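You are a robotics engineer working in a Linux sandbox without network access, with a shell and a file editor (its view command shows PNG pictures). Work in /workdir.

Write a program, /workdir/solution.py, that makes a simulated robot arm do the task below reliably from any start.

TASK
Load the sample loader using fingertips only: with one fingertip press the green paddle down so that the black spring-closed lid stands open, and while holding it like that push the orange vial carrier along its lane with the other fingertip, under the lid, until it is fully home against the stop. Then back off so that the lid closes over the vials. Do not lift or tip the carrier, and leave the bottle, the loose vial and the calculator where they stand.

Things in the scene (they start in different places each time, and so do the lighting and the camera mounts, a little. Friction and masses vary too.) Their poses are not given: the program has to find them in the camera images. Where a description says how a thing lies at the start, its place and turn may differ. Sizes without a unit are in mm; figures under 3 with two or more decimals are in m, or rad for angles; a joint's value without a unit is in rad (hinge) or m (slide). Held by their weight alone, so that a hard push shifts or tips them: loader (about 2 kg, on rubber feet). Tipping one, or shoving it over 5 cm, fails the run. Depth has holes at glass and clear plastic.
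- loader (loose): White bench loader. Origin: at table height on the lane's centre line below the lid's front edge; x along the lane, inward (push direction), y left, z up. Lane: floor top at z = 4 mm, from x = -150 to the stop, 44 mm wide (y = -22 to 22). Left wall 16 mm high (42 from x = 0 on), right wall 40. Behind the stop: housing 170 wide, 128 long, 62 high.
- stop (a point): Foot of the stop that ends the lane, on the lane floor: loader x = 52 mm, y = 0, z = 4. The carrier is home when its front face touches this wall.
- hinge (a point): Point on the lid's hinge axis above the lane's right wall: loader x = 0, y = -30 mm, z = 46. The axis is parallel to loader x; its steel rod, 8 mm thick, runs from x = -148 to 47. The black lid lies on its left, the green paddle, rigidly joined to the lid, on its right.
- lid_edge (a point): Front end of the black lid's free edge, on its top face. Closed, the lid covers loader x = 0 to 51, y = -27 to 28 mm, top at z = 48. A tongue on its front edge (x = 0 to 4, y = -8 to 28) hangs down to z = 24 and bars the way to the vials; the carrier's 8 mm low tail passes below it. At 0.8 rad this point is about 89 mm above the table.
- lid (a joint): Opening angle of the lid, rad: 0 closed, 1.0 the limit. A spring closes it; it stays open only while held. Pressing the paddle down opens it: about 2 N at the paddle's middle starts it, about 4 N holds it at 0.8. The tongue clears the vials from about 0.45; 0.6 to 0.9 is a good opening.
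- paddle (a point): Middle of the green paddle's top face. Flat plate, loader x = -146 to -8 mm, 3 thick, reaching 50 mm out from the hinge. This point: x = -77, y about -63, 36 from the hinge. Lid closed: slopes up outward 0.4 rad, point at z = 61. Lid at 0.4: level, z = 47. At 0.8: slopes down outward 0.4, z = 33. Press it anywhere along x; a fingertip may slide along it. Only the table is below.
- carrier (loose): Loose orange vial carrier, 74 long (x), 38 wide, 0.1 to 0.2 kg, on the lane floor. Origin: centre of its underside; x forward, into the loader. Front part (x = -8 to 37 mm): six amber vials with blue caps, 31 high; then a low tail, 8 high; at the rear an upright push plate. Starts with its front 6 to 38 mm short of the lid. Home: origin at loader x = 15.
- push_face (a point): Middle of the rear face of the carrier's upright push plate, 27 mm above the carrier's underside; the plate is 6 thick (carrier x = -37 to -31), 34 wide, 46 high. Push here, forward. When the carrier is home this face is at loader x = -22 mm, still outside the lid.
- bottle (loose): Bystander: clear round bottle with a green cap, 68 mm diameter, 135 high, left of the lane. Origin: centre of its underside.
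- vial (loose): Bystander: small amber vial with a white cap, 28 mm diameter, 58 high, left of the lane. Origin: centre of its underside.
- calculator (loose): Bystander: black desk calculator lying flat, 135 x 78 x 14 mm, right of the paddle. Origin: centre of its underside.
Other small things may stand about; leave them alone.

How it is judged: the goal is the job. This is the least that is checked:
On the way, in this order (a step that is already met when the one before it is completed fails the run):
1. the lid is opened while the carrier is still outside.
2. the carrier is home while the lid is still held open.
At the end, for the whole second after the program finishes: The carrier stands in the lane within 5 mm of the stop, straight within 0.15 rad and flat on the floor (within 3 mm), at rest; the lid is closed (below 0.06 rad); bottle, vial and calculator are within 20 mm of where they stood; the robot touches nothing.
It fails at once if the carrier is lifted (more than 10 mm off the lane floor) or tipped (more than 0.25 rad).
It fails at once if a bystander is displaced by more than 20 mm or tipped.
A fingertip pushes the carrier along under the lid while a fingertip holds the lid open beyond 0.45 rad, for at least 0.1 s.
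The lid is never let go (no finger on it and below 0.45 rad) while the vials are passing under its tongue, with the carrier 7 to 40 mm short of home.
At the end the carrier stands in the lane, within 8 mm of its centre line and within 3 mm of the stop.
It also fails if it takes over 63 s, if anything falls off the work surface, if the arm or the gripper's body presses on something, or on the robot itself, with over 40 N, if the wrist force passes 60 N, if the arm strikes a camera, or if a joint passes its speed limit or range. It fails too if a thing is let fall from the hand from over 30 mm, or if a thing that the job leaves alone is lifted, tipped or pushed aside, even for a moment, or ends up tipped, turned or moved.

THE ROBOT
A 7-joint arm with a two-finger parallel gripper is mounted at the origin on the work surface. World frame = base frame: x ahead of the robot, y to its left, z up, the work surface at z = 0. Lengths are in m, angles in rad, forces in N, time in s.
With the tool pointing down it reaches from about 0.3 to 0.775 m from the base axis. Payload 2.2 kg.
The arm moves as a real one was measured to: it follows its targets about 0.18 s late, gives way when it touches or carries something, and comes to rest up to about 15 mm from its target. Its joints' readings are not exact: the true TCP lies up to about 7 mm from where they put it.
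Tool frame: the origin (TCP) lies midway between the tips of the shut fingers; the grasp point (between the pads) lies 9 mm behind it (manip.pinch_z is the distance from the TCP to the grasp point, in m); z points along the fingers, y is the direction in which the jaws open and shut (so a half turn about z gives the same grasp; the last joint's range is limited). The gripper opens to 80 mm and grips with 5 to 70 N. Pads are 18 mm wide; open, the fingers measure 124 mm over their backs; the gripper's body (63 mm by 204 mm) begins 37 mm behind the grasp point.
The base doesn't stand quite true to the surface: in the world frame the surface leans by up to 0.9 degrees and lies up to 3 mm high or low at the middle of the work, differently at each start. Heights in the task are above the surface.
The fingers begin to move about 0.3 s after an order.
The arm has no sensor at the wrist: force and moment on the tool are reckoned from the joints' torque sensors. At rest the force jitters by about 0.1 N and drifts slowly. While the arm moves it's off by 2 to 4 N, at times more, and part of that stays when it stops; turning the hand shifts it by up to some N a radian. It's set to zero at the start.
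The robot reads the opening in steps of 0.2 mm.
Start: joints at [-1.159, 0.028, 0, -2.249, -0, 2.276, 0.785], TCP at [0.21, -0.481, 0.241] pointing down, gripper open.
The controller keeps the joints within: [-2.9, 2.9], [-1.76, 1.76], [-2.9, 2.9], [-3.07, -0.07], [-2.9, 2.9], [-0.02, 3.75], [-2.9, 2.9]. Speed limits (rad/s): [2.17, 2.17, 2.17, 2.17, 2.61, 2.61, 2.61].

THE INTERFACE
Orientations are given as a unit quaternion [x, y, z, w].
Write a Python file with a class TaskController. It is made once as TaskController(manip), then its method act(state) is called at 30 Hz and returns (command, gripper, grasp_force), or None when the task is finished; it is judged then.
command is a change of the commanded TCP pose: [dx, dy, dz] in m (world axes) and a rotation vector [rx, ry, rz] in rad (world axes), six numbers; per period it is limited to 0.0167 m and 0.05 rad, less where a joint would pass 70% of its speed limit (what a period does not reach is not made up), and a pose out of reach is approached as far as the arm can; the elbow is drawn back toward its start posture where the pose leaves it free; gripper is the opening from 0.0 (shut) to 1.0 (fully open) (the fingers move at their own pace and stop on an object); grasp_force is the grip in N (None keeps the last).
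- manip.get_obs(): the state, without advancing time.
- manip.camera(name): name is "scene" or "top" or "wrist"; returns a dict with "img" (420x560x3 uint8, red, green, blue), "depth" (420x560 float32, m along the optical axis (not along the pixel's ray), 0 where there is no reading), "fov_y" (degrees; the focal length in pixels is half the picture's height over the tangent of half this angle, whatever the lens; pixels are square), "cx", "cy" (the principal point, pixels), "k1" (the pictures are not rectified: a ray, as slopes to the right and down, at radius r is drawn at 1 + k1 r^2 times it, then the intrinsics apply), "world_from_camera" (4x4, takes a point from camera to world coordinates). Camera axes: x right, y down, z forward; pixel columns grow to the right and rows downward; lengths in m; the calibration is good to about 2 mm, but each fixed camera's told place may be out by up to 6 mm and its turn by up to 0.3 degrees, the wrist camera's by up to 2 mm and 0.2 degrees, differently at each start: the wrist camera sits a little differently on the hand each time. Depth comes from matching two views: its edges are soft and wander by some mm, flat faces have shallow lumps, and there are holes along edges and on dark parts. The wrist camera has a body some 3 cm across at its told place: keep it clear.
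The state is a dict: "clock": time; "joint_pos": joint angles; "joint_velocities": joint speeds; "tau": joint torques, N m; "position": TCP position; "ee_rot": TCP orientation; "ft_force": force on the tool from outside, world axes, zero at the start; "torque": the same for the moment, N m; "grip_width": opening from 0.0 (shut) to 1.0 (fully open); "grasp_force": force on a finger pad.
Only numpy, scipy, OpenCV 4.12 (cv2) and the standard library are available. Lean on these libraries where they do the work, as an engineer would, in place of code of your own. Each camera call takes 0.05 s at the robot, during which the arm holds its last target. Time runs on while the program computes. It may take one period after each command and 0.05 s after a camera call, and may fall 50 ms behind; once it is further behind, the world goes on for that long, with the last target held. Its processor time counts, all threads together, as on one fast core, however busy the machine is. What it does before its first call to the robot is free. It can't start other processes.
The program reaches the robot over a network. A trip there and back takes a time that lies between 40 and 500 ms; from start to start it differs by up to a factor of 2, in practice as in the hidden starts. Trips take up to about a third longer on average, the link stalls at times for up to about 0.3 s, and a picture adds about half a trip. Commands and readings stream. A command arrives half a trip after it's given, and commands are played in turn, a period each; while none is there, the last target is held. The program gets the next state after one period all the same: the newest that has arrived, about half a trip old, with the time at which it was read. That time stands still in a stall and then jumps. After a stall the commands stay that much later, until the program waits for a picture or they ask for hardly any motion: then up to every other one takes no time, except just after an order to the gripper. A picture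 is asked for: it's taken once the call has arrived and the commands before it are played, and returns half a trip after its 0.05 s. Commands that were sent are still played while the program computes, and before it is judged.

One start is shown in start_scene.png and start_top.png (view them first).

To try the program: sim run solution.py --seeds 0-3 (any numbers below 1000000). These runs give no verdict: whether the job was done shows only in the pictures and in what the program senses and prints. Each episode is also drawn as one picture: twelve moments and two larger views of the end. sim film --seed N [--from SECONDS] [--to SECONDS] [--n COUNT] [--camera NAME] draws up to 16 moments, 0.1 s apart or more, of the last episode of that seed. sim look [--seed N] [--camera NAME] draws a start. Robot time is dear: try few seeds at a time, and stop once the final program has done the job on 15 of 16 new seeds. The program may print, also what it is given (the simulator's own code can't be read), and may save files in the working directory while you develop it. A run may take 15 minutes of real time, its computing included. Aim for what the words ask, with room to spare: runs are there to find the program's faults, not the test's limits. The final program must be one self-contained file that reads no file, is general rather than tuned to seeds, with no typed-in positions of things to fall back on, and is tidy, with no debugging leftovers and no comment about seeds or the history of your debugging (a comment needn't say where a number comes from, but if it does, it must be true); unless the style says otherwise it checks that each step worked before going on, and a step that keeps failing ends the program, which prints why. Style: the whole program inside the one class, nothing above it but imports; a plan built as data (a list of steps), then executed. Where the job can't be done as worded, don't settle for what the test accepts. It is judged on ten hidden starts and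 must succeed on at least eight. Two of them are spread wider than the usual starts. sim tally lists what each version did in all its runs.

View /workdir/start_scene.png

View /workdir/start_top.png

```bash
cd /workdir; ls -la; sim --help; sim run --help; sim look --help; sim film --help; nproc; python3 -V
```

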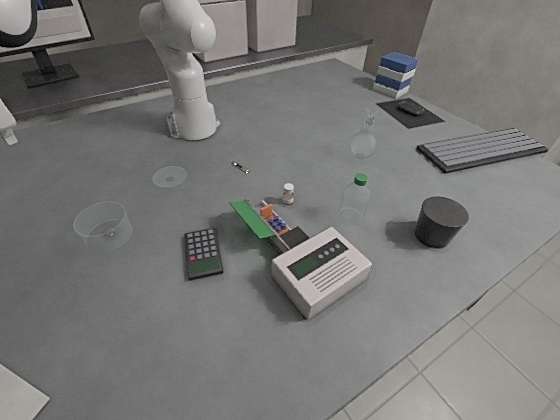

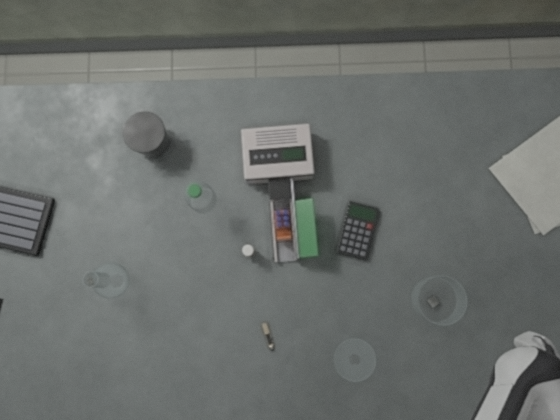

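```text
total 572
drwxr-xr-x  3 agent agent   4096 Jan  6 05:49 .
drwxr-xr-x 23 root  root    4096 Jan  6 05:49 ..
drwxr-xr-x  2 agent agent   4096 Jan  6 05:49 pics
-rw-r--r--  1 agent agent 307116 Jan  1  1970 start_scene.png
-rw-r--r--  1 agent agent 265108 Jan  1  1970 start_top.png
usage: sim [-h] {run,look,film,tally} ...

positional arguments:
  {run,look,film,tally}

options:
  -h, --help            show this help message and exit
usage: sim run [-h] [--seeds SEEDS] [--film] program

positional arguments:
  program

options:
  -h, --help     show this help message and exit
  --seeds SEEDS
  --film
usage: sim look [-h] [--seed SEED] [--camera CAMERA]

options:
  -h, --help       show this help message and exit
  --seed SEED
  --camera CAMERA
usage: sim film [-h] [--seed SEED] [--from START] [--to STOP] [--n N]
                [--camera CAMERA]

options:
  -h, --help       show this help message and exit
  --seed SEED
  --from START
  --to STOP
  --n N
  --camera CAMERA
4
Python 3.13.15
```

```bash
cd /workdir; for s in 1 2 3 4 5 6; do sim look --seed $s --camera top; done; sim look --seed 1 --camera wrist; ls pics; sim tally; python3 -c "import matplotlib; print(matplotlib.__version__)"; python3 -c "import scipy,cv2; print(scipy.__version__, cv2.__version__)"
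```

```text
picture: /workdir/pics/look_1.png
picture: /workdir/pics/look_2.png
picture: /workdir/pics/look_3.png
picture: /workdir/pics/look_4.png
picture: /workdir/pics/look_5.png
picture: /workdir/pics/look_6.png
picture: /workdir/pics/look_7.png
look_1.png
look_2.png
look_3.png
look_4.png
look_5.png
look_6.png
look_7.png
no runs yet
1.16.1 4.12.0
Traceback (most recent call last):
  File "<string>", line 1, in <module>
    import matplotlib; print(matplotlib.__version__)
    ^^^^^^^^^^^^^^^^^
ModuleNotFoundError: No module named 'matplotlib'
```

```bash
cd /workdir; python3 -c "
import cv2,numpy as np
I=[cv2.imread(f'pics/look_{i}.png') for i in range(1,8)]
print([i.shape for i in I])
cv2.imwrite('m.png',np.vstack([np.hstack(I[:3]),np.hstack(I[3:6])]))"
```

View /workdir/m.png

View /workdir/pics/look_7.png

```text
[(420, 560, 3), (420, 560, 3), (420, 560, 3), (420, 560, 3), (420, 560, 3), (420, 560, 3), (420, 560, 3)]
```

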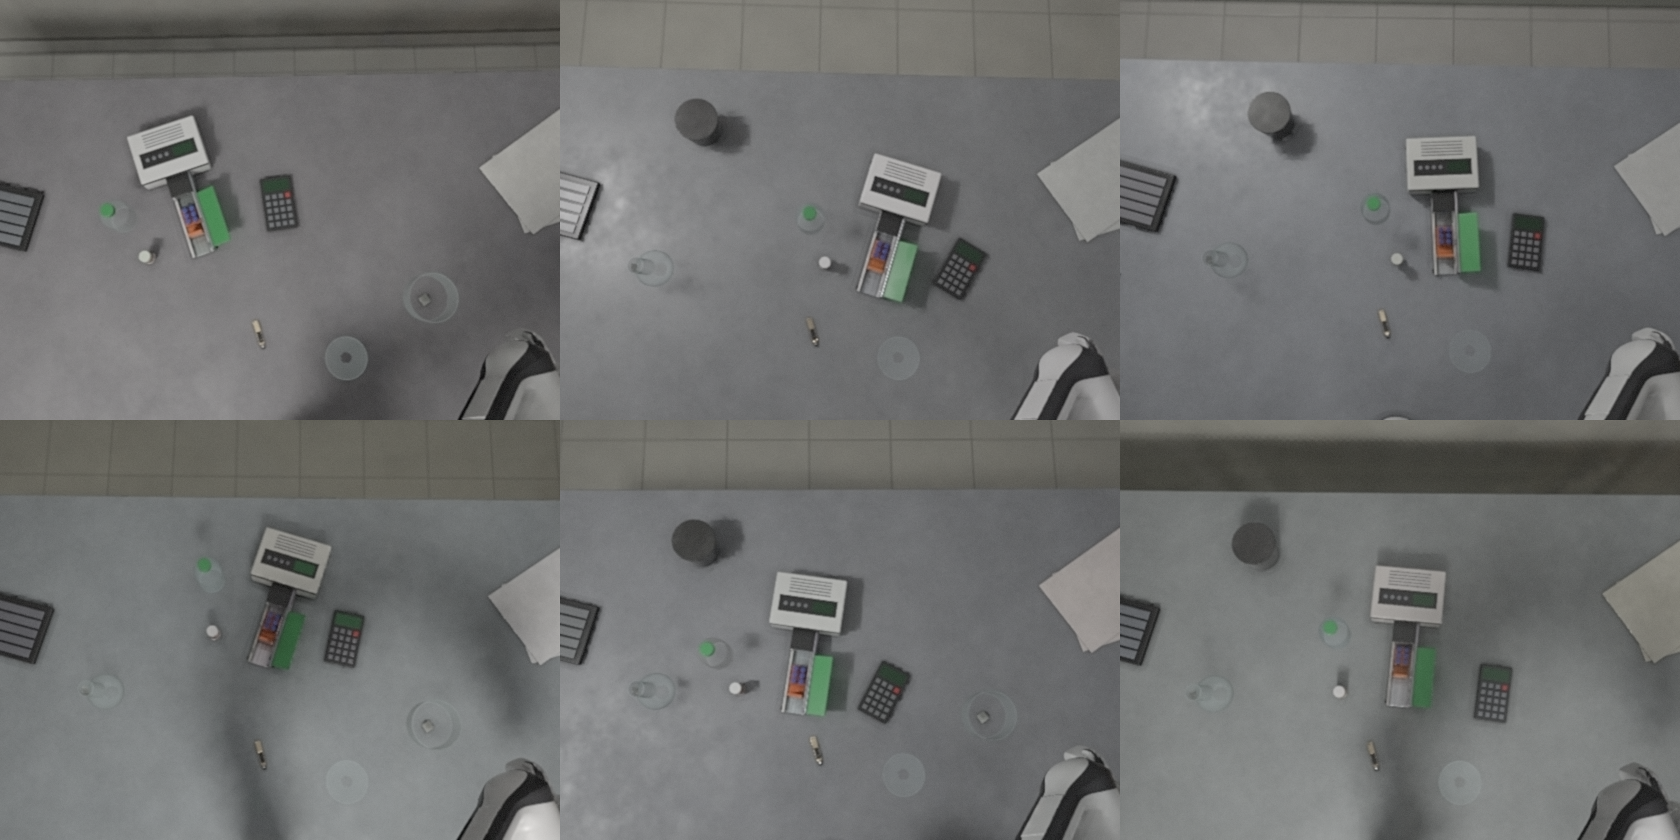

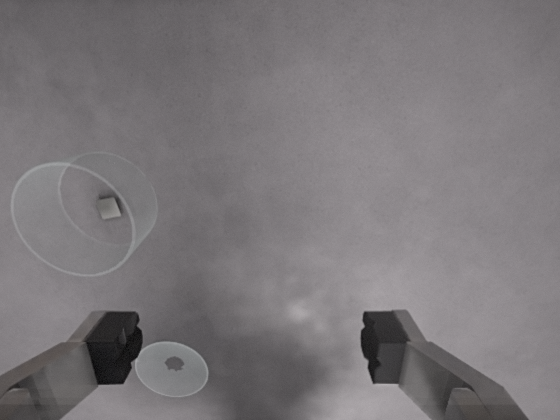

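```bash
cd /workdir; mkdir -p d; cat > dump.py <<'E'
import numpy as np, pickle, time
class TaskController:
    def __init__(s, m): s.m=m
    def act(s, st):
        np.set_printoptions(precision=4,suppress=True)
        print(st, s.m.pinch_z, [a for a in dir(s.m) if a[0]!='_'])
        D={n:s.m.camera(n) for n in ('top','scene','wrist')}
        for n,c in D.items(): print(n,{k:v for k,v in c.items() if k not in('img','depth')})
        print(s.m.get_obs()['clock'])
        D['st']=st
        pickle.dump(D,open('/workdir/d/dump.pkl','wb'))
        return None
E
sim run dump.py --seeds 1
```

```text
seed 1: ran (2.18 s)
  peaks (forces smoothed over 0.04 s; joint_speed as a share of its limit): {'wrist_N': 0.06, 'joint_speed': 0.0}
  printed:
    {'clock': 0.0, 'joint_pos': array([-1.1591,  0.0265,  0.0001, -2.248 ,  0.    ,  2.2762,  0.7854]), 'joint_velocities': array([-0.0016, -0.0004,  0.0019,  0.0013,  0.0011,  0.0014,  0.0008]), 'tau': array([  0.329 , -28.7617,   0.3845,  20.7575,   0.4932,   2.2263,
             0.2199]), 'position': array([ 0.2103, -0.4814,  0.2421]), 'ee_rot': array([ 0.8367, -0.5476,  0.0007,  0.0005]), 'ft_force': array([0., 0., 0.]), 'torque': array([ 0.0023, -0.0053,  0.0016]), 'grasp_force': 0.0, 'grip_width': 1.0002484472049689} 0.0088 ['MotionError', 'camera', 'get_obs', 'pinch_z']
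    top {'fov_y': 46.22267992292047, 'cx': 277.04180966932705, 'cy': 216.30802701358635, 'k1': 0.008605744820790481, 'world_from_camera': array([[-0.02  , -0.9879,  0.1536,  0.3765],
           [-0.9998,  0.0202, -0.0001, -0.0054],
           [-0.003 , -0.1536, -0.9881,  1.2175],
           [ 0.    ,  0.    ,  0.    ,  1.    ]])}
    scene {'fov_y': 69.70190737244559, 'cx': 272.8315396005372, 'cy': 211.39152377837902, 'k1': -0.018635481484974202, 'world_from_camera': array([[ 0.5783,  0.5507, -0.602 ,  0.9765],
           [ 0.8159, -0.3906,  0.4264, -0.3011],
           [-0.0003, -0.7377, -0.6751,  0.5372],
           [ 0.    ,  0.    ,  0.    ,  1.    ]])}
    wrist {'fov_y': 67.61112232791933, 'cx': 274.2332442618862, 'cy': 212.99060811765517, 'k1': -0.00515198596988762, 'world_from_camera': array([[-0.9164, -0.3742, -0.1422,  0.2343],
           [-0.4003,  0.8563,  0.3262, -0.5542],
           [-0.0003,  0.3559, -0.9345,  0.3345],
           [ 0.    ,  0.    ,  0.    ,  1.    ]])}
    0.8
1 run
```

```bash
cd /workdir; cat > u.py <<'E'
import numpy as np, cv2, pickle
from scipy.spatial.transform import Rotation as R
np.set_printoptions(precision=4,suppress=True,linewidth=150)
def rays(c):
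    h,w=c['depth'].shape; f=h/2/np.tan(np.radians(c['fov_y'])/2)
    u,v=np.meshgrid(np.arange(w),np.arange(h)); d=np.dstack([(u-c['cx'])/f,(v-c['cy'])/f]); x=d.copy()
    for _ in range(4): x=d/(1+c['k1']*(x**2).sum(2,keepdims=True))
    return np.dstack([x,np.ones((h,w))])
def cloud(c):
    T=c['world_from_camera']; return (rays(c)*c['depth'][...,None])@T[:3,:3].T+T[:3,3]
def col(a,lo,hi,valid):
    im=cv2.applyColorMap((np.clip((a-lo)/(hi-lo),0,1)*255).astype('u1'),cv2.COLORMAP_TURBO); im[~valid]=0; return im
E
python3 -c "
from u import *
D=pickle.load(open('d/dump.pkl','rb'))
c=D['top'];P=cloud(c)
a=np.hstack([c['img'][90:290,80:330,::-1],col(P[...,2],-.01,.08,c['depth']>0)[90:290,80:330]])
a=cv2.resize(a,None,fx=2.24,fy=2.24,interpolation=0)
c=D['wrist'];b=np.hstack([c['img'][...,::-1],col(c['depth'],.05,.2,c['depth']>0)])
cv2.imwrite('m.png',np.vstack([a,b]))
st=D['st'];Q=(cloud(c)-st['position'])@R.from_quat(st['ee_rot']).as_matrix()
for v in range(308,392,8): print(v,[tuple((Q[v,u]*1000).round().astype(int).tolist()) if c['depth'][v,u]>0 else None for u in (85,95,110,125,135,368,380,395,410,420)])
hsv=cv2.cvtColor(D['top']['img'],cv2.COLOR_RGB2HSV);print(hsv[215,213],hsv[230,195],hsv[210,107],hsv[212,190],P[215,213])
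"
```

View /workdir/m.png

```text
308 [(-182, -237, 240), None, (-175, -199, 231), (-180, -184, 238), (-180, -171, 238), (-169, 122, 224), (-174, 139, 231), None, (-170, 174, 226), (-173, 188, 229)]
316 [None, (7, -52, -7), (7, -48, -7), (7, -43, -7), (4, -41, -4), (6, 39, -6), (6, 43, -6), (7, 47, -7), (6, 53, -6), (-185, 190, 229)]
324 [(7, -53, -12), (6, -51, -10), (6, -46, -10), (6, -42, -9), (-1, -43, -2), (3, 39, -7), (7, 41, -11), (7, 46, -11), (8, 50, -12), (-198, 193, 229)]
332 [(7, -51, -15), (7, -49, -14), (6, -45, -13), (1, -43, -8), (-3, -43, -3), (1, 39, -8), (7, 40, -14), (7, 44, -15), (7, 49, -15), None]
340 [(6, -50, -17), (6, -48, -17), (7, -42, -18), (1, -42, -12), (-4, -41, -7), (-2, 39, -8), (7, 39, -17), (7, 44, -18), (7, 48, -17), (8, 51, -19)]
348 [(6, -49, -20), None, (4, -43, -18), (-1, -42, -13), (-5, -41, -9), (-5, 39, -9), (5, 39, -19), (4, 44, -18), (5, 48, -19), (8, 49, -22)]
356 [(3, -49, -20), (2, -47, -19), (1, -43, -18), None, (-10, -42, -7), (-8, 39, -10), (2, 39, -19), (1, 44, -18), (4, 47, -21), (6, 49, -24)]
364 [(0, -50, -20), None, (-2, -44, -18), (-5, -41, -15), None, (-20, 43, -1), (-2, 40, -18), (-2, 45, -18), (1, 48, -21), (4, 49, -24)]
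372 [(-4, -51, -20), (-6, -50, -18), (-6, -45, -18), (-8, -42, -16), (-294, -191, 242), (-98, 70, 66), (-5, 40, -18), (-6, 45, -18), (-2, 48, -21), (0, 50, -24)]
380 [(-6, -51, -21), (-7, -49, -20), (-8, -45, -19), None, (-307, -192, 241), (-295, 137, 230), (-8, 41, -19), (-8, 45, -19), (-4, 48, -22), (-2, 50, -24)]
388 [(-8, -51, -22), (-22, -57, -10), (-325, -232, 242), (-323, -210, 241), (-322, -195, 240), (-311, 139, 231), (-311, 156, 231), (-312, 177, 232), (-8, 49, -22), (-4, 50, -25)]
[ 65 115 138] [ 10 169 127] [ 65 105 141] [128  91  84] [0.5634 0.1475 0.056 ]
```

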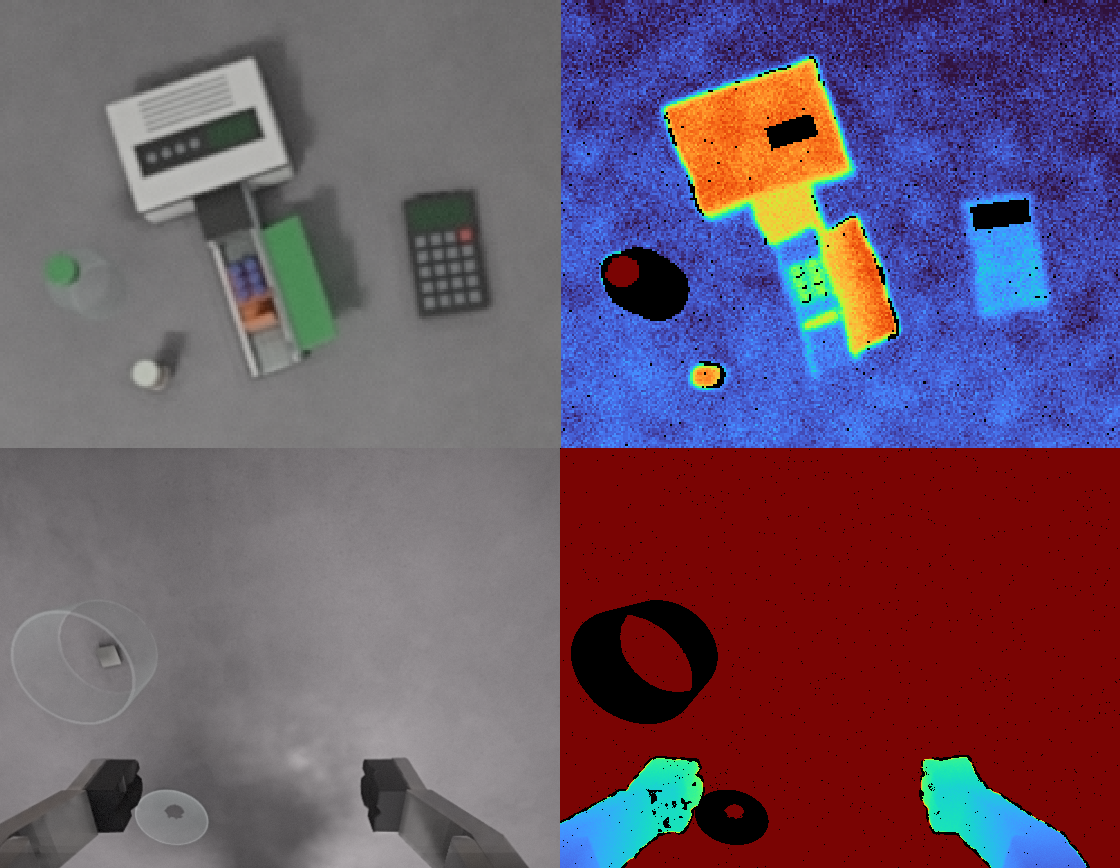

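```bash
cd /workdir; cat > explore.py <<'E'
import numpy as np, cv2, pickle, time
from scipy.spatial.transform import Rotation as R
def rays(c):
    h,w=c['depth'].shape; f=h/2/np.tan(np.radians(c['fov_y'])/2)
    u,v=np.meshgrid(np.arange(w),np.arange(h)); d=np.dstack([(u-c['cx'])/f,(v-c['cy'])/f])
    x=d/(1+c['k1']*(d**2).sum(2,keepdims=True))
    return np.dstack([x,np.ones((h,w))])
def cloud(c):
    T=c['world_from_camera']; return (rays(c)*c['depth'][...,None])@T[:3,:3].T+T[:3,3]
class TaskController:
    def __init__(s,m): s.m=m; s.g=s.run(); s.log=[]; s.pics=[]; s.p=None; s.grip=1.
    def act(s,st):
        s.st=st
        if s.p is None: s.p=st['position'].copy(); s.r=R.from_quat(st['ee_rot'])
        c=next(s.g,None)
        s.log.append((dict(st),s.p.copy(),s.r.as_quat()))
        if c is None:
            pickle.dump((s.log,s.pics),open('/workdir/d/ex_%d.pkl'%int(s.o[1]*1000),'wb')); print(s.o); return None
        return c,s.grip,20.
    def snap(s,n='wrist'):
        c=s.m.camera(n); s.pics.append((n,c,s.m.get_obs())); return c
    def go(s,p,r,T,w=0):
        p0,r0=s.p.copy(),s.r; rv=(r*r0.inv()).as_rotvec(); n=int(T*30)
        for i in range(1,n+1):
            t=i/n;t=t*t*(3-2*t); q=p0+(p-p0)*t; rr=R.from_rotvec(rv*t)*r0
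            c=np.r_[q-s.p,(rr*s.r.inv()).as_rotvec()]; s.p,s.r=q,rr; yield c
        for i in range(int(w*30)): yield np.zeros(6)
    def run(s):
        c=s.snap('top');P=cloud(c);h=cv2.cvtColor(c['img'],cv2.COLOR_RGB2HSV)
        m=(cv2.inRange(h,(50,60,50),(85,255,255))>0)&(P[...,2]>.03)&(P[...,2]<.085)&(c['depth']>0)
        n,l,stt,_=cv2.connectedComponentsWithStats(m.astype('u1'));Q=P[l==1+stt[1:,4].argmax()]
        ce=Q.mean(0);x=np.linalg.svd(Q[:,:2]-ce[:2],full_matrices=False)[2][0];x*=np.sign(x[0])
        L=R.from_euler('z',np.arctan2(x[1],x[0]));o=ce-L.apply([-.077,-.055,.058]);s.o=o
        r=L*R.from_euler('y',-.26)*R.from_euler('x',np.pi); s.grip=.78
        yield from s.go(o+L.apply([-.12,-.035,.19]),r,3.,1.5)
        s.snap()
        yield from s.go(o+L.apply([-.13,-.035,.11]),r,1.2,1.5)
        s.snap(); s.snap('scene')
        for d in ([0,0,.002],[0,0,.002],[0,.002,0],[0,.002,0],[0,-.004,-.004]):
            yield from s.go(s.p+d,r,.2,.7)
        yield from s.go(o+L.apply([-.06,-.035,.11]),r,2.5,1.)
        s.snap()
E
sim run explore.py --seeds 1-2; ls d pics
```

```text
seed 1: ran (18.01 s)
  peaks (forces smoothed over 0.04 s; joint_speed as a share of its limit): {'wrist_N': 0.82, 'joint_speed': 0.3}
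  printed:
    [ 0.6185377   0.2237619  -0.00375963]
seed 2: ran (18.17 s)
  peaks (forces smoothed over 0.04 s; joint_speed as a share of its limit): {'wrist_N': 0.51, 'joint_speed': 0.15}
  printed:
    [ 0.56394189 -0.14732822 -0.00112926]
seed 1 drawn, picture: /workdir/pics/film_3_1.png
seed 2 drawn, picture: /workdir/pics/film_3_2.png
2 run
d:
dump.pkl
ex_-147.pkl
ex_223.pkl

pics:
film_3_1.png
film_3_2.png
look_1.png
look_2.png
look_3.png
look_4.png
look_5.png
look_6.png
look_7.png
```

```bash
cd /workdir; python3 -c "
from u import *
rows=[]
for f in ('223','-147'):
  log,pics=pickle.load(open(f'd/ex_{f}.pkl','rb'))
  for i,(st,p,q) in enumerate(log):
    if i%10==0: print(i,round(st['clock'],2),p,((st['position']-p)*1000).round(1),(R.from_quat(st['ee_rot'])*R.from_quat(q).inv()).as_rotvec().round(3),st['ft_force'].round(1))
  W=[c for n,c,s in pics if n=='wrist']
  for n,c,s in pics:
    if n=='wrist':
      Rt=R.from_quat(s['ee_rot']);T=c['world_from_camera'];print(Rt.inv().apply(T[:3,3]-s['position']),(Rt.inv()*R.from_matrix(T[:3,:3])).as_rotvec())
  if f=='223':
    rows.append(np.hstack([c['img'][...,::-1] for c in W]));rows.append(np.hstack([col(cloud(c)[...,2],-.01,.08,c['depth']>0) for c in W]))
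  else: rows.append(np.hstack([c['img'][...,::-1] for c in W]))
cv2.imwrite('m.png',np.vstack(rows))
"
```

View /workdir/m.png

View /workdir/pics/film_3_1.png

```text
0 0.0 [ 0.2104 -0.4812  0.2421] [-0.1 -0.2  0. ] [ 0.     0.    -0.001] [0. 0. 0.]
10 0.55 [ 0.2228 -0.4553  0.2398] [-12.5 -26.1   2.3] [ 0.005  0.011 -0.06 ] [-0.3 -0.   0.2]
20 0.88 [ 0.2524 -0.3939  0.2344] [-30.1 -74.8   4. ] [ 0.023  0.04  -0.171] [-0.3  1.2 -0.6]
30 1.22 [ 0.294  -0.3075  0.2268] [ -39.5 -107.4    5.8] [ 0.027  0.069 -0.244] [1.  0.5 1.8]
40 1.55 [ 0.3426 -0.2064  0.2179] [ -44.  -122.4    8.1] [ 0.031  0.077 -0.285] [ 1.8  2.8 -0.1]
50 1.88 [ 0.3932 -0.1012  0.2086] [ -46.  -123.4    9. ] [ 0.029  0.079 -0.297] [2.9 2.6 1.5]
60 2.22 [ 0.4409 -0.0022  0.1999] [ -47.1 -113.8   10.7] [ 0.018  0.069 -0.281] [2.5 3.8 1.6]
70 2.56 [0.4805 0.0801 0.1927] [-51.6 -94.3  12.4] [ 0.001  0.042 -0.22 ] [1.9 6.6 1. ]
80 2.88 [0.507  0.1352 0.1878] [-42.2 -69.3  10.7] [-0.001  0.027 -0.149] [-0.2  6.   1.1]
90 3.22 [0.5155 0.153  0.1862] [-21.3 -27.6   5.4] [-0.006  0.014 -0.051] [1.4 8.4 1.7]
100 3.55 [0.5155 0.153  0.1862] [-7.7 -2.3  1.2] [-0.002  0.01   0.002] [ 3.3 10.  -0.5]
110 3.88 [0.5155 0.153  0.1862] [-5.8 -2.6  0.6] [-0.003  0.01   0.001] [ 1.  10.  -1.1]
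120 4.22 [0.5155 0.153  0.1862] [-5.6 -2.5  0.3] [-0.006  0.01   0.002] [ 0.4  9.9 -1.4]
130 4.55 [0.5155 0.153  0.1862] [-5.5 -2.7  0.1] [-0.008  0.009  0.002] [-0.3  9.8 -1.6]
140 5.19 [0.5148 0.1527 0.1803] [-4.6 -2.5  5.8] [-0.011  0.009  0.003] [-0.2  9.3  0.5]
150 5.53 [0.5116 0.1517 0.1529] [-1.  -1.5 31.5] [-0.011  0.008  0.003] [0.3 8.9 2.2]
160 5.86 [0.5078 0.1504 0.1213] [ 4.1  0.8 40.3] [-0.001  0.012  0.001] [0.2 6.7 1.8]
170 6.19 [0.506  0.1498 0.1062] [ 4.1  0.1 21.4] [-0.     0.014  0.006] [-0.4  8.3  0.7]
180 6.53 [0.506  0.1498 0.1062] [ 2.2 -0.1  1.5] [0.    0.015 0.006] [2.7 7.9 1.1]
190 6.86 [0.506  0.1498 0.1062] [2.3 0.  0.7] [-0.002  0.013  0.008] [3.  9.2 1.8]
200 7.2 [0.506  0.1498 0.1062] [ 2.3 -0.   0.6] [-0.004  0.012  0.008] [2.9 8.4 1.9]
210 7.53 [0.506  0.1498 0.1062] [ 2.4 -0.1  0.5] [-0.006  0.012  0.009] [1.9 8.5 2.1]
220 8.45 [0.506  0.1498 0.1081] [ 2.4 -0.1 -1.4] [-0.009  0.011  0.01 ] [2.5 8.  3. ]
230 8.78 [0.506  0.1498 0.1082] [ 2.4 -0.2 -1.6] [-0.009  0.011  0.01 ] [2.3 8.3 3.2]
240 9.12 [0.506  0.1498 0.1082] [ 2.3  0.  -1.7] [-0.009  0.011  0.008] [1.9 7.5 3.1]
250 9.45 [0.506  0.1498 0.1102] [ 2.2  0.2 -3.7] [-0.008  0.011  0.005] [1.8 7.7 3.1]
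260 9.79 [0.506  0.1498 0.1102] [ 2.2  0.5 -3.8] [-0.007  0.012  0.002] [1.3 8.1 3.7]
270 10.12 [0.506  0.15   0.1102] [ 2.1  0.5 -3.8] [-0.007  0.012 -0.001] [0.9 7.7 3.1]
280 10.45 [0.506  0.1518 0.1102] [ 2.  -1.2 -3.8] [-0.006  0.012 -0.003] [1.7 7.5 3.5]
290 10.78 [0.506  0.1518 0.1102] [ 1.5  0.6 -3.9] [-0.007  0.012 -0.001] [2.3 7.2 1.9]
300 11.12 [0.506  0.1533 0.1102] [ 1.5 -1.  -3.9] [-0.006  0.013 -0.003] [2.9 7.6 1.2]
310 11.45 [0.506  0.1538 0.1102] [ 1.3 -0.8 -3.9] [-0.007  0.013 -0.003] [2.9 6.6 1.7]
320 11.78 [0.506  0.1538 0.1102] [ 0.9  0.5 -4. ] [-0.007  0.013 -0.002] [2.4 6.4 0.5]
330 12.12 [0.506  0.1498 0.1062] [0.9 4.3 0. ] [-0.007  0.013 -0.003] [2.6 5.7 0.7]
340 12.45 [0.506  0.1498 0.1062] [1.6 2.7 0.1] [-0.005  0.012 -0.01 ] [0.7 6.6 2.4]
350 12.78 [0.506  0.1498 0.1062] [1.8 2.2 0.1] [-0.005  0.012 -0.012] [0.  8.1 3.4]
360 13.12 [0.5093 0.1509 0.1062] [-1.4  1.   0.1] [-0.004  0.013 -0.014] [0.5 7.8 3.4]
370 13.45 [0.5177 0.1537 0.1062] [-9.8 -2.   0.1] [-0.004  0.013 -0.015] [0.7 7.9 3.9]
380 13.78 [0.5294 0.1575 0.1062] [-19.3  -5.5   1.6] [-0.003  0.008 -0.015] [ 1.1  8.4 -0.4]
390 14.12 [0.5426 0.1619 0.1062] [-21.2  -6.2   3.4] [ 0.    -0.004 -0.014] [-0.4  8.3  1.5]
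400 14.45 [0.5553 0.1661 0.1062] [-21.2  -6.4   3. ] [ 0.001 -0.005 -0.014] [-1.2  8.2 -0.3]
410 14.79 [0.5656 0.1695 0.1062] [-18.3  -5.5   3. ] [ 0.    -0.005 -0.013] [0.6 7.3 1.1]
420 15.12 [0.5717 0.1715 0.1062] [-13.5  -4.    2.8] [-0.    -0.005 -0.013] [-0.8  5.6  3.2]
430 15.45 [0.5725 0.1717 0.1062] [-7.3 -2.   2.4] [-0.001 -0.005 -0.013] [1.3 7.  1.2]
440 15.78 [0.5725 0.1717 0.1062] [-5.2 -1.3  2. ] [-0.001 -0.004 -0.013] [-0.8  7.2 -0.2]
450 16.12 [0.5725 0.1717 0.1062] [-5.1 -1.3  2. ] [-0.001 -0.004 -0.013] [-1.3  7.   0.1]
[ 0.0764  0.0072 -0.0924] [-0.286  -0.2875  1.5518]
[ 0.0764  0.0072 -0.0923] [-0.2862 -0.2874  1.5518]
[ 0.0764  0.0071 -0.0923] [-0.2866 -0.287   1.5515]
0 0.0 [ 0.2104 -0.4813  0.2421] [-0.1 -0.1  0. ] [ 0.  0. -0.] [0. 0. 0.]
10 0.57 [ 0.2198 -0.4684  0.2399] [ -9.5 -13.1   2.2] [ 0.007  0.009 -0.041] [ 0.  -0.2  0.1]
20 0.91 [ 0.242  -0.4377  0.2347] [-24.3 -39.3   6.2] [ 0.025  0.031 -0.122] [-0.1 -1.8 -1.2]
30 1.24 [ 0.2733 -0.3945  0.2275] [-32.3 -58.4   6. ] [ 0.036  0.056 -0.181] [0.7 0.7 0.6]
40 1.57 [ 0.3099 -0.344   0.219 ] [-37.5 -67.7   7.9] [ 0.037  0.068 -0.21 ] [-0.7 -0.7  1.5]
50 1.91 [ 0.348  -0.2914  0.2102] [-38.3 -69.2   8.2] [ 0.04   0.068 -0.22 ] [-0.1 -0.7  1.7]
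60 2.24 [ 0.3839 -0.2419  0.2019] [-35.7 -64.2   7.5] [ 0.038  0.065 -0.21 ] [-2.1  1.6  0.7]
70 2.58 [ 0.4137 -0.2007  0.195 ] [-29.7 -53.1   6.4] [ 0.031  0.056 -0.18 ] [0.  0.3 1. ]
80 2.91 [ 0.4337 -0.1732  0.1904] [-21.8 -35.6   8.3] [ 0.018  0.041 -0.131] [-0.6  0.1 -1.4]
90 3.24 [ 0.4401 -0.1643  0.1889] [ -8.6 -13.4   6.6] [ 0.005  0.024 -0.062] [0.7 0.2 0.6]
100 3.58 [ 0.4401 -0.1643  0.1889] [-0.   1.1  2.7] [-0.001  0.015 -0.019] [0.2 0.2 1.6]
110 3.91 [ 0.4401 -0.1643  0.1889] [0.2 1.1 2.8] [ 0.     0.014 -0.018] [-0.   0.3  2.8]
120 4.24 [ 0.4401 -0.1643  0.1889] [0.3 1.3 3. ] [ 0.002  0.012 -0.018] [0.1 0.1 3.4]
130 4.58 [ 0.4401 -0.1643  0.1889] [0.4 1.4 3. ] [ 0.004  0.011 -0.018] [1.6 1.1 4.3]
140 5.25 [ 0.4394 -0.1642  0.1829] [1.4 1.6 8.9] [ 0.007  0.01  -0.019] [2.  0.7 3.6]
150 5.58 [ 0.436  -0.1637  0.1555] [ 5.2  0.9 34.4] [ 0.007  0.009 -0.019] [-0.3  1.5  3. ]
160 5.92 [ 0.4321 -0.1631  0.124 ] [ 6.5  0.5 43. ] [ 0.003  0.011 -0.016] [-1.8  2.8  1.1]
170 6.25 [ 0.4302 -0.1628  0.1089] [ 4.3  1.1 24.6] [ 0.008  0.01  -0.016] [1.9 0.4 0.1]
180 6.58 [ 0.4302 -0.1628  0.1089] [1.4 0.8 2.7] [ 0.008  0.012 -0.015] [-0.8  0.7  0.1]
190 6.92 [ 0.4302 -0.1628  0.1089] [1.9 2.3 1. ] [ 0.007  0.011 -0.012] [0.6 1.2 0.3]
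200 7.25 [ 0.4302 -0.1628  0.1089] [2.2 2.7 1. ] [ 0.008  0.01  -0.011] [-0.8  1.   0.9]
210 7.58 [ 0.4302 -0.1628  0.1089] [2.2 2.6 1.1] [ 0.008  0.01  -0.011] [-0.8  1.5  0.9]
220 8.58 [ 0.4302 -0.1628  0.1107] [ 2.2  2.6 -0.7] [ 0.009  0.009 -0.012] [-0.8  1.2  0.6]
230 8.92 [ 0.4302 -0.1628  0.1109] [ 2.2  2.6 -0.9] [ 0.009  0.009 -0.012] [-0.6  0.9  0.8]
240 9.25 [ 0.4302 -0.1628  0.1109] [ 2.2  2.5 -0.9] [ 0.009  0.009 -0.012] [-0.6  0.9  0.6]
250 9.58 [ 0.4302 -0.1628  0.1129] [ 2.2  2.5 -2.8] [ 0.009  0.009 -0.012] [-0.9  0.8  0.9]
260 9.92 [ 0.4302 -0.1628  0.1129] [ 2.2  2.4 -2.8] [ 0.009  0.009 -0.012] [-0.9  0.7  0.9]
270 10.25 [ 0.4302 -0.1627  0.1129] [ 2.2  2.2 -2.8] [ 0.009  0.009 -0.013] [-0.7  0.6  0.5]
280 10.58 [ 0.4302 -0.1608  0.1129] [ 2.2  0.4 -2.8] [ 0.009  0.009 -0.013] [-0.6  0.3  0.5]
290 10.92 [ 0.4302 -0.1608  0.1129] [ 2.6  1.5 -2.8] [ 0.01   0.009 -0.01 ] [ 0.2 -0.2  0. ]
300 11.25 [ 0.4302 -0.1594  0.1129] [ 2.6  0.1 -2.8] [ 0.01   0.009 -0.01 ] [ 0.1 -0.3  0.1]
310 11.58 [ 0.4302 -0.1588  0.1129] [ 2.8 -0.  -2.8] [ 0.01   0.009 -0.009] [-0.1 -0.3 -0.8]
320 11.92 [ 0.4302 -0.1588  0.1129] [ 3.   0.7 -2.8] [ 0.01   0.009 -0.008] [ 0.8 -0.5  0.5]
330 12.25 [ 0.4302 -0.1628  0.1089] [3.  4.7 1.2] [ 0.01   0.009 -0.008] [ 1.  -0.5  0.4]
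340 12.58 [ 0.4302 -0.1628  0.1089] [2.6 3.3 1.2] [ 0.01   0.008 -0.011] [ 0.5 -0.4 -0.6]
350 12.91 [ 0.4302 -0.1628  0.1089] [2.3 2.4 1.3] [ 0.01   0.008 -0.013] [-0.2 -0.6  0.5]
360 13.25 [ 0.4336 -0.1633  0.1089] [-1.   3.   1.3] [ 0.011  0.008 -0.013] [-0.4 -0.5  0.7]
370 13.58 [ 0.4424 -0.1647  0.1089] [-9.7  4.3  1.4] [ 0.011  0.008 -0.013] [-0.5 -0.7  0.5]
380 13.92 [ 0.4546 -0.1665  0.1089] [-19.9   6.1   2.3] [ 0.006  0.006 -0.004] [ 1.   0.  -1.2]
390 14.25 [ 0.4683 -0.1685  0.1089] [-22.7   5.6   3.5] [-0.001 -0.002  0.008] [ 0.3  0.9 -0.3]
400 14.58 [ 0.4815 -0.1705  0.1089] [-22.3   4.8   3.1] [-0.004 -0.007  0.008] [-0.8  3.2  1.1]
410 14.92 [ 0.4922 -0.1721  0.1089] [-19.4   4.7   3.2] [-0.002 -0.008  0.008] [-1.3  1.   0. ]
420 15.24 [ 0.4986 -0.173   0.1089] [-14.4   4.    3. ] [-0.001 -0.008  0.007] [-0.4  1.2  0.5]
430 15.58 [ 0.4995 -0.1731  0.1089] [-7.4  2.9  2.6] [-0.    -0.008  0.007] [-1.8  2.5  1.9]
440 15.92 [ 0.4995 -0.1731  0.1089] [-5.   2.5  2.2] [ 0.    -0.007  0.007] [-2.   2.9  1. ]
450 16.25 [ 0.4995 -0.1731  0.1089] [-4.9  2.7  2.2] [-0.    -0.007  0.007] [-1.5  2.4  1.4]
[ 0.0764  0.0071 -0.0923] [-0.2873 -0.2866  1.5515]
[ 0.0764  0.0071 -0.0923] [-0.2868 -0.2869  1.5514]
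[ 0.0764  0.0072 -0.0923] [-0.2864 -0.287   1.5516]
```

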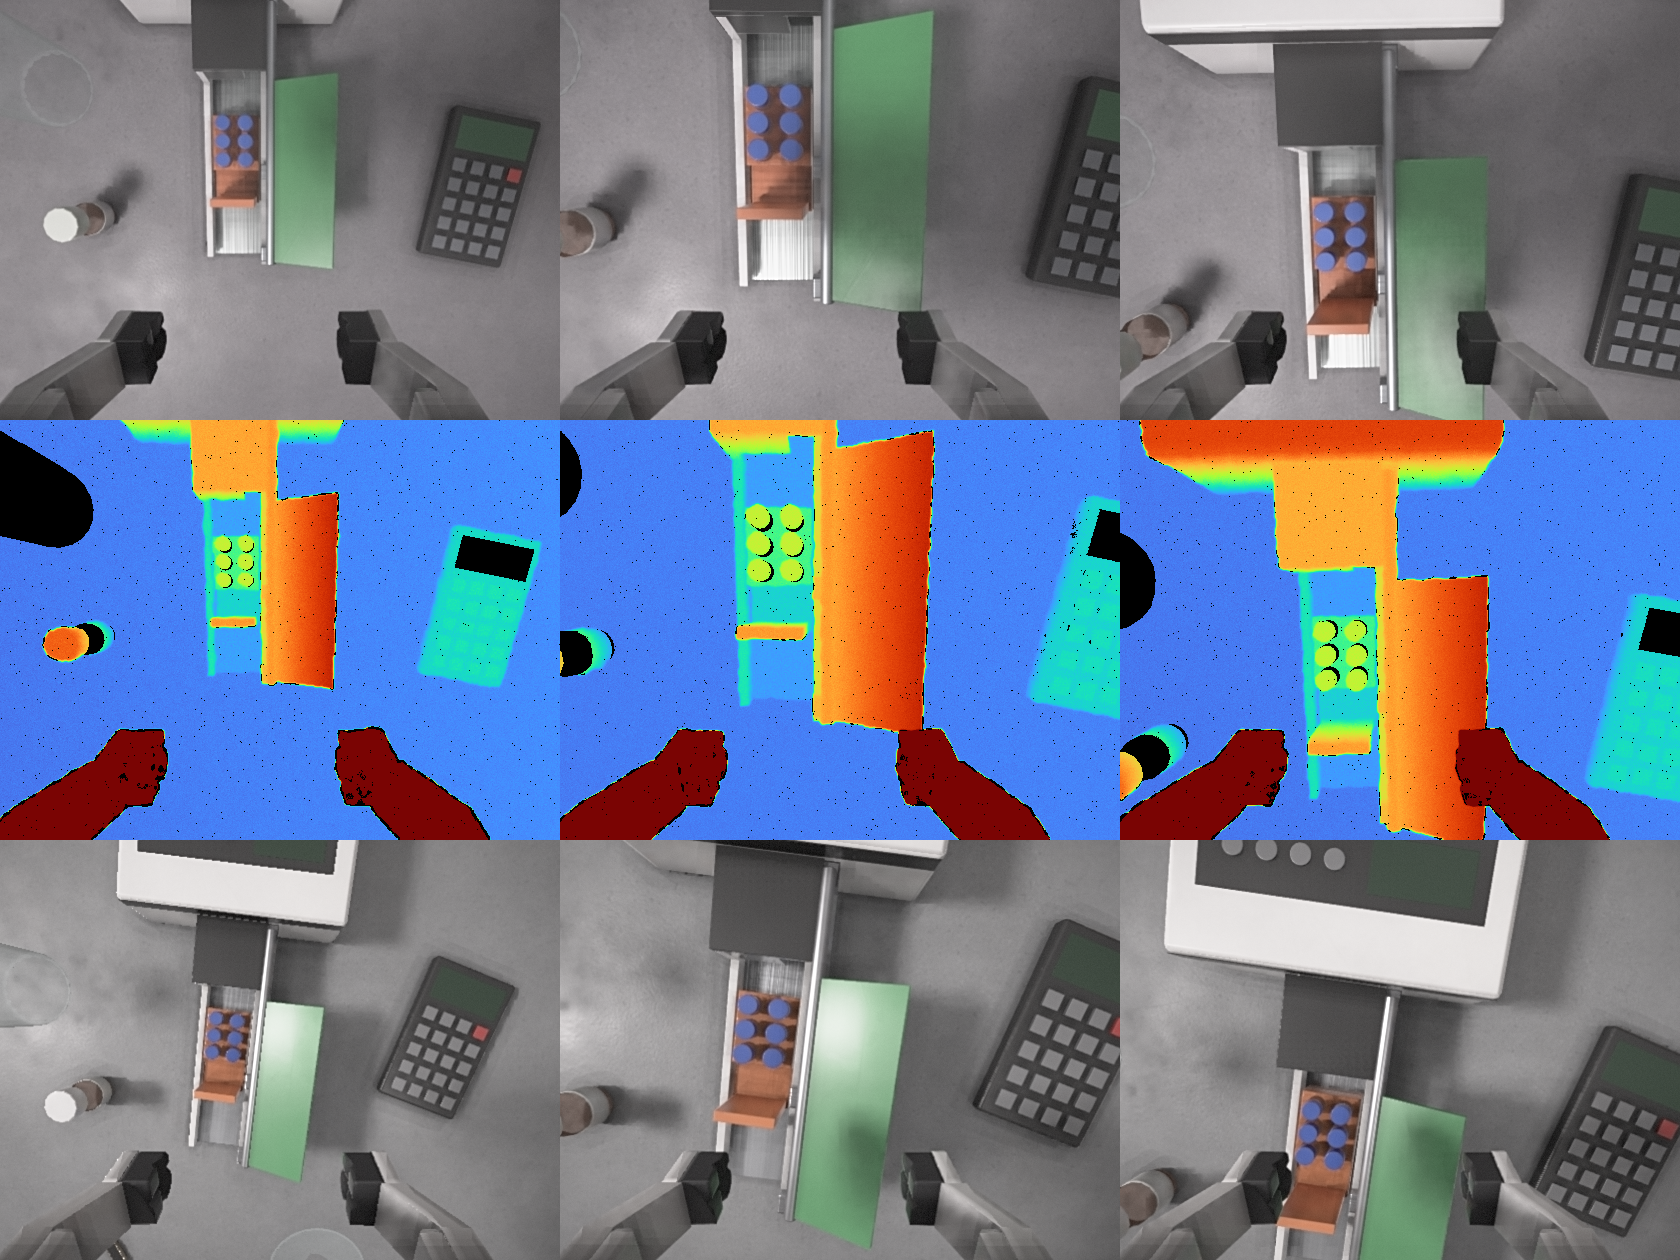

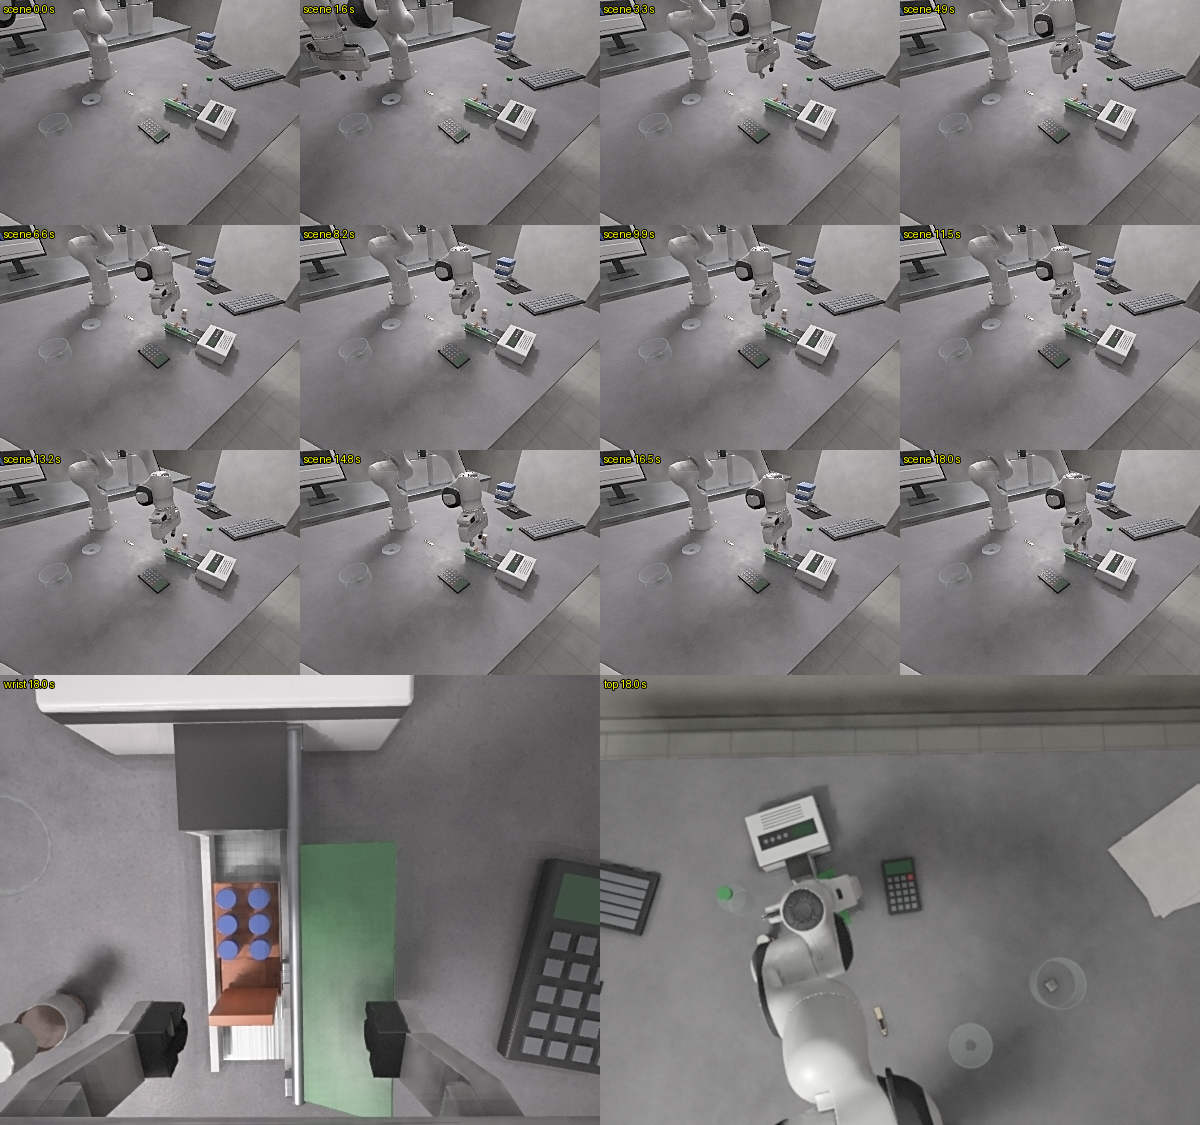

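```bash
cd /workdir; cat > an.py <<'E'
from u import *
ims=[]
for f in ('223','-147'):
  log,pics=pickle.load(open(f'd/ex_{f}.pkl','rb'))
  for n,c,s in pics:
    if n=='scene': continue
    P=cloud(c);ok=c['depth']>0
    Q=P[ok&(abs(P[...,2])<.02)&(abs(P[...,0]-.55)<.25)&(abs(P[...,1])<.4)][::7]
    k=np.ones(len(Q),bool)
    for t in (.006,.004,.003,.003):
      A=np.c_[Q[:,:2],np.ones(len(Q))];w=np.linalg.lstsq(A[k],Q[k,2],rcond=None)[0];k=abs(A@w-Q[:,2])<t
    H=P[...,2]-P[...,:2]@w[:2]-w[2]
    h=cv2.cvtColor(c['img'],cv2.COLOR_RGB2HSV)
    g=cv2.inRange(h,(45,50,40),(85,255,255))>0
    m=g&(H>.04)&(H<.075)&ok
    _,l,stt,_=cv2.connectedComponentsWithStats(m.astype('u1'));m=l==1+stt[1:,4].argmax()
    nz=np.r_[-w[:2],1];nz/=np.linalg.norm(nz)
    r=cv2.minAreaRect((P[m][:,:2]*1000).astype('f4'));a=np.radians(r[2]+(90 if r[1][0]<r[1][1] else 0));a=(a+np.pi/2)%np.pi-np.pi/2
    x=np.array([np.cos(a),np.sin(a),0]);x-=nz*(x@nz);x/=np.linalg.norm(x);M=np.c_[x,np.cross(nz,x),nz]
    ce=np.r_[np.array(r[0])/1000,0];ce[2]=ce[:2]@w[:2]+w[2];o=ce-M@[-.077,-.055,0]
    Lp=(P-o)@M*1000
    pl=np.linalg.lstsq(np.c_[Lp[m][:,0]+77,Lp[m][:,1]+63,np.ones(m.sum())],Lp[m][:,2],rcond=None)[0]
    lid=ok&(abs(Lp[...,0]-20)<15)&(abs(Lp[...,1])<18)&(Lp[...,2]>40)
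    pla=ok&(Lp[...,0]<-20)&(abs(Lp[...,1])<14)&(Lp[...,2]>46)&(Lp[...,2]<56)
    print(f,n,'plane',w,'std',(A@w-Q[:,2])[k].std().round(4),'o',o,'yaw %.4f'%a,np.round(r[1],1),'pad',pl,'lid %.1f'%np.median(Lp[lid][:,2]),'plate',np.median(Lp[pla],0).round(1))
    if n=='wrist':
      im=np.zeros((300,640,3),'u1');im2=im.copy();v=ok&(Lp[...,2]<75);q=Lp[v];cc=c['img'][v][:,::-1];od=np.argsort(q[:,2]);q=q[od];cc=cc[od]
      U=((q[:,0]+160)*2.5).round().astype(int);V=((35-q[:,1])*2.5).round().astype(int);k=(U>=0)&(U<640)&(V>=0)&(V<300)
      im[V[k],U[k]]=cc[k]
      k=(abs(q[:,0]+40)<25)&(abs(q[:,1]+25)<60)&(q[:,2]>-3);im2[((72-q[k,2])*4).round().astype(int).clip(0,299),((50-q[k,1])*4).round().astype(int)]=cc[k]
      for X in(-146,-8,0,52): im[:,int((X+160)*2.5)]=(0,0,255)
      for Y in(28,22,-22,-30,-76): im[int((35-Y)*2.5)]=(0,0,255)
      cv2.circle(im2,(320,104),16,(0,0,255))
      ims.append(np.hstack([im,im2]))
cv2.imwrite('m.png',np.vstack([ims[i] for i in (0,1,3,4)]))
c=pics[2][1];cv2.imwrite('m2.png',cv2.resize(c['img'][290:420,40:440,::-1],None,fx=3,fy=3))
E
python3 an.py
```

View /workdir/m.png

```text
223 top plane [-0.0135  0.0047  0.0051] std 0.0016 o [ 0.6215  0.2257 -0.0022] yaw 0.3289 [138.4  47.7] pad [-0.0148 -0.311  59.0349] lid 48.8 plate [-104.7    2.7   47.8]
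223 wrist plane [ 0.0031 -0.0051  0.0039] std 0.0007 o [0.63   0.2154 0.0047] yaw 0.3210 [137.7  46.1] pad [-0.0023 -0.4184 61.757 ] lid 48.2 plate [-102.6    0.1   49.8]
223 wrist plane [ 0.0024 -0.002   0.0034] std 0.0007 o [0.6385 0.2182 0.0045] yaw 0.3279 [127.4  50.9] pad [-0.007  -0.414  62.7997] lid nan plate [-112.2   -0.4   49.9]
223 wrist plane [ 0.0029 -0.0036  0.0029] std 0.0007 o [0.6567 0.2307 0.004 ] yaw 0.3704 [63.4 44. ] pad [-0.0259 -0.4213 61.182 ] lid 59.0 plate [-30.9  -0.1  48.4]
-147 top plane [ 0.0047  0.0098 -0.003 ] std 0.0016 o [ 0.5195 -0.139  -0.002 ] yaw -0.1689 [ 43.9 137.1] pad [-0.0271 -0.116  59.6283] lid 47.0 plate [-133.9  -11.4   49.3]
-147 wrist plane [ 0.0114 -0.0051 -0.0063] std 0.0007 o [ 0.4872 -0.1433 -0.    ] yaw -0.3742 [45.  85.6] pad [ 0.0478 -0.4075 61.9855] lid 46.8 plate [-56.5   0.4  49.8]
-147 wrist plane [ 0.0126 -0.0029 -0.0063] std 0.0007 o [ 0.499  -0.1407  0.0003] yaw -0.3208 [ 46.9 111.1] pad [ 0.0197 -0.4156 62.3603] lid 48.4 plate [-67.4   0.5  50. ]
-147 wrist plane [ 0.0131 -0.0031 -0.0072] std 0.0007 o [ 0.5372 -0.1458  0.0003] yaw -0.2583 [47.4 99.5] pad [-0.0105 -0.4162 61.8268] lid 48.5 plate [-105.     0.1   49.9]
numpy/_core/fromnumeric.py:3860: RuntimeWarning: Mean of empty slice.
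  return _methods._mean(a, axis=axis, dtype=dtype,
numpy/_core/_methods.py:144: RuntimeWarning: invalid value encountered in scalar divide
  ret = ret.dtype.type(ret / rcount)
```

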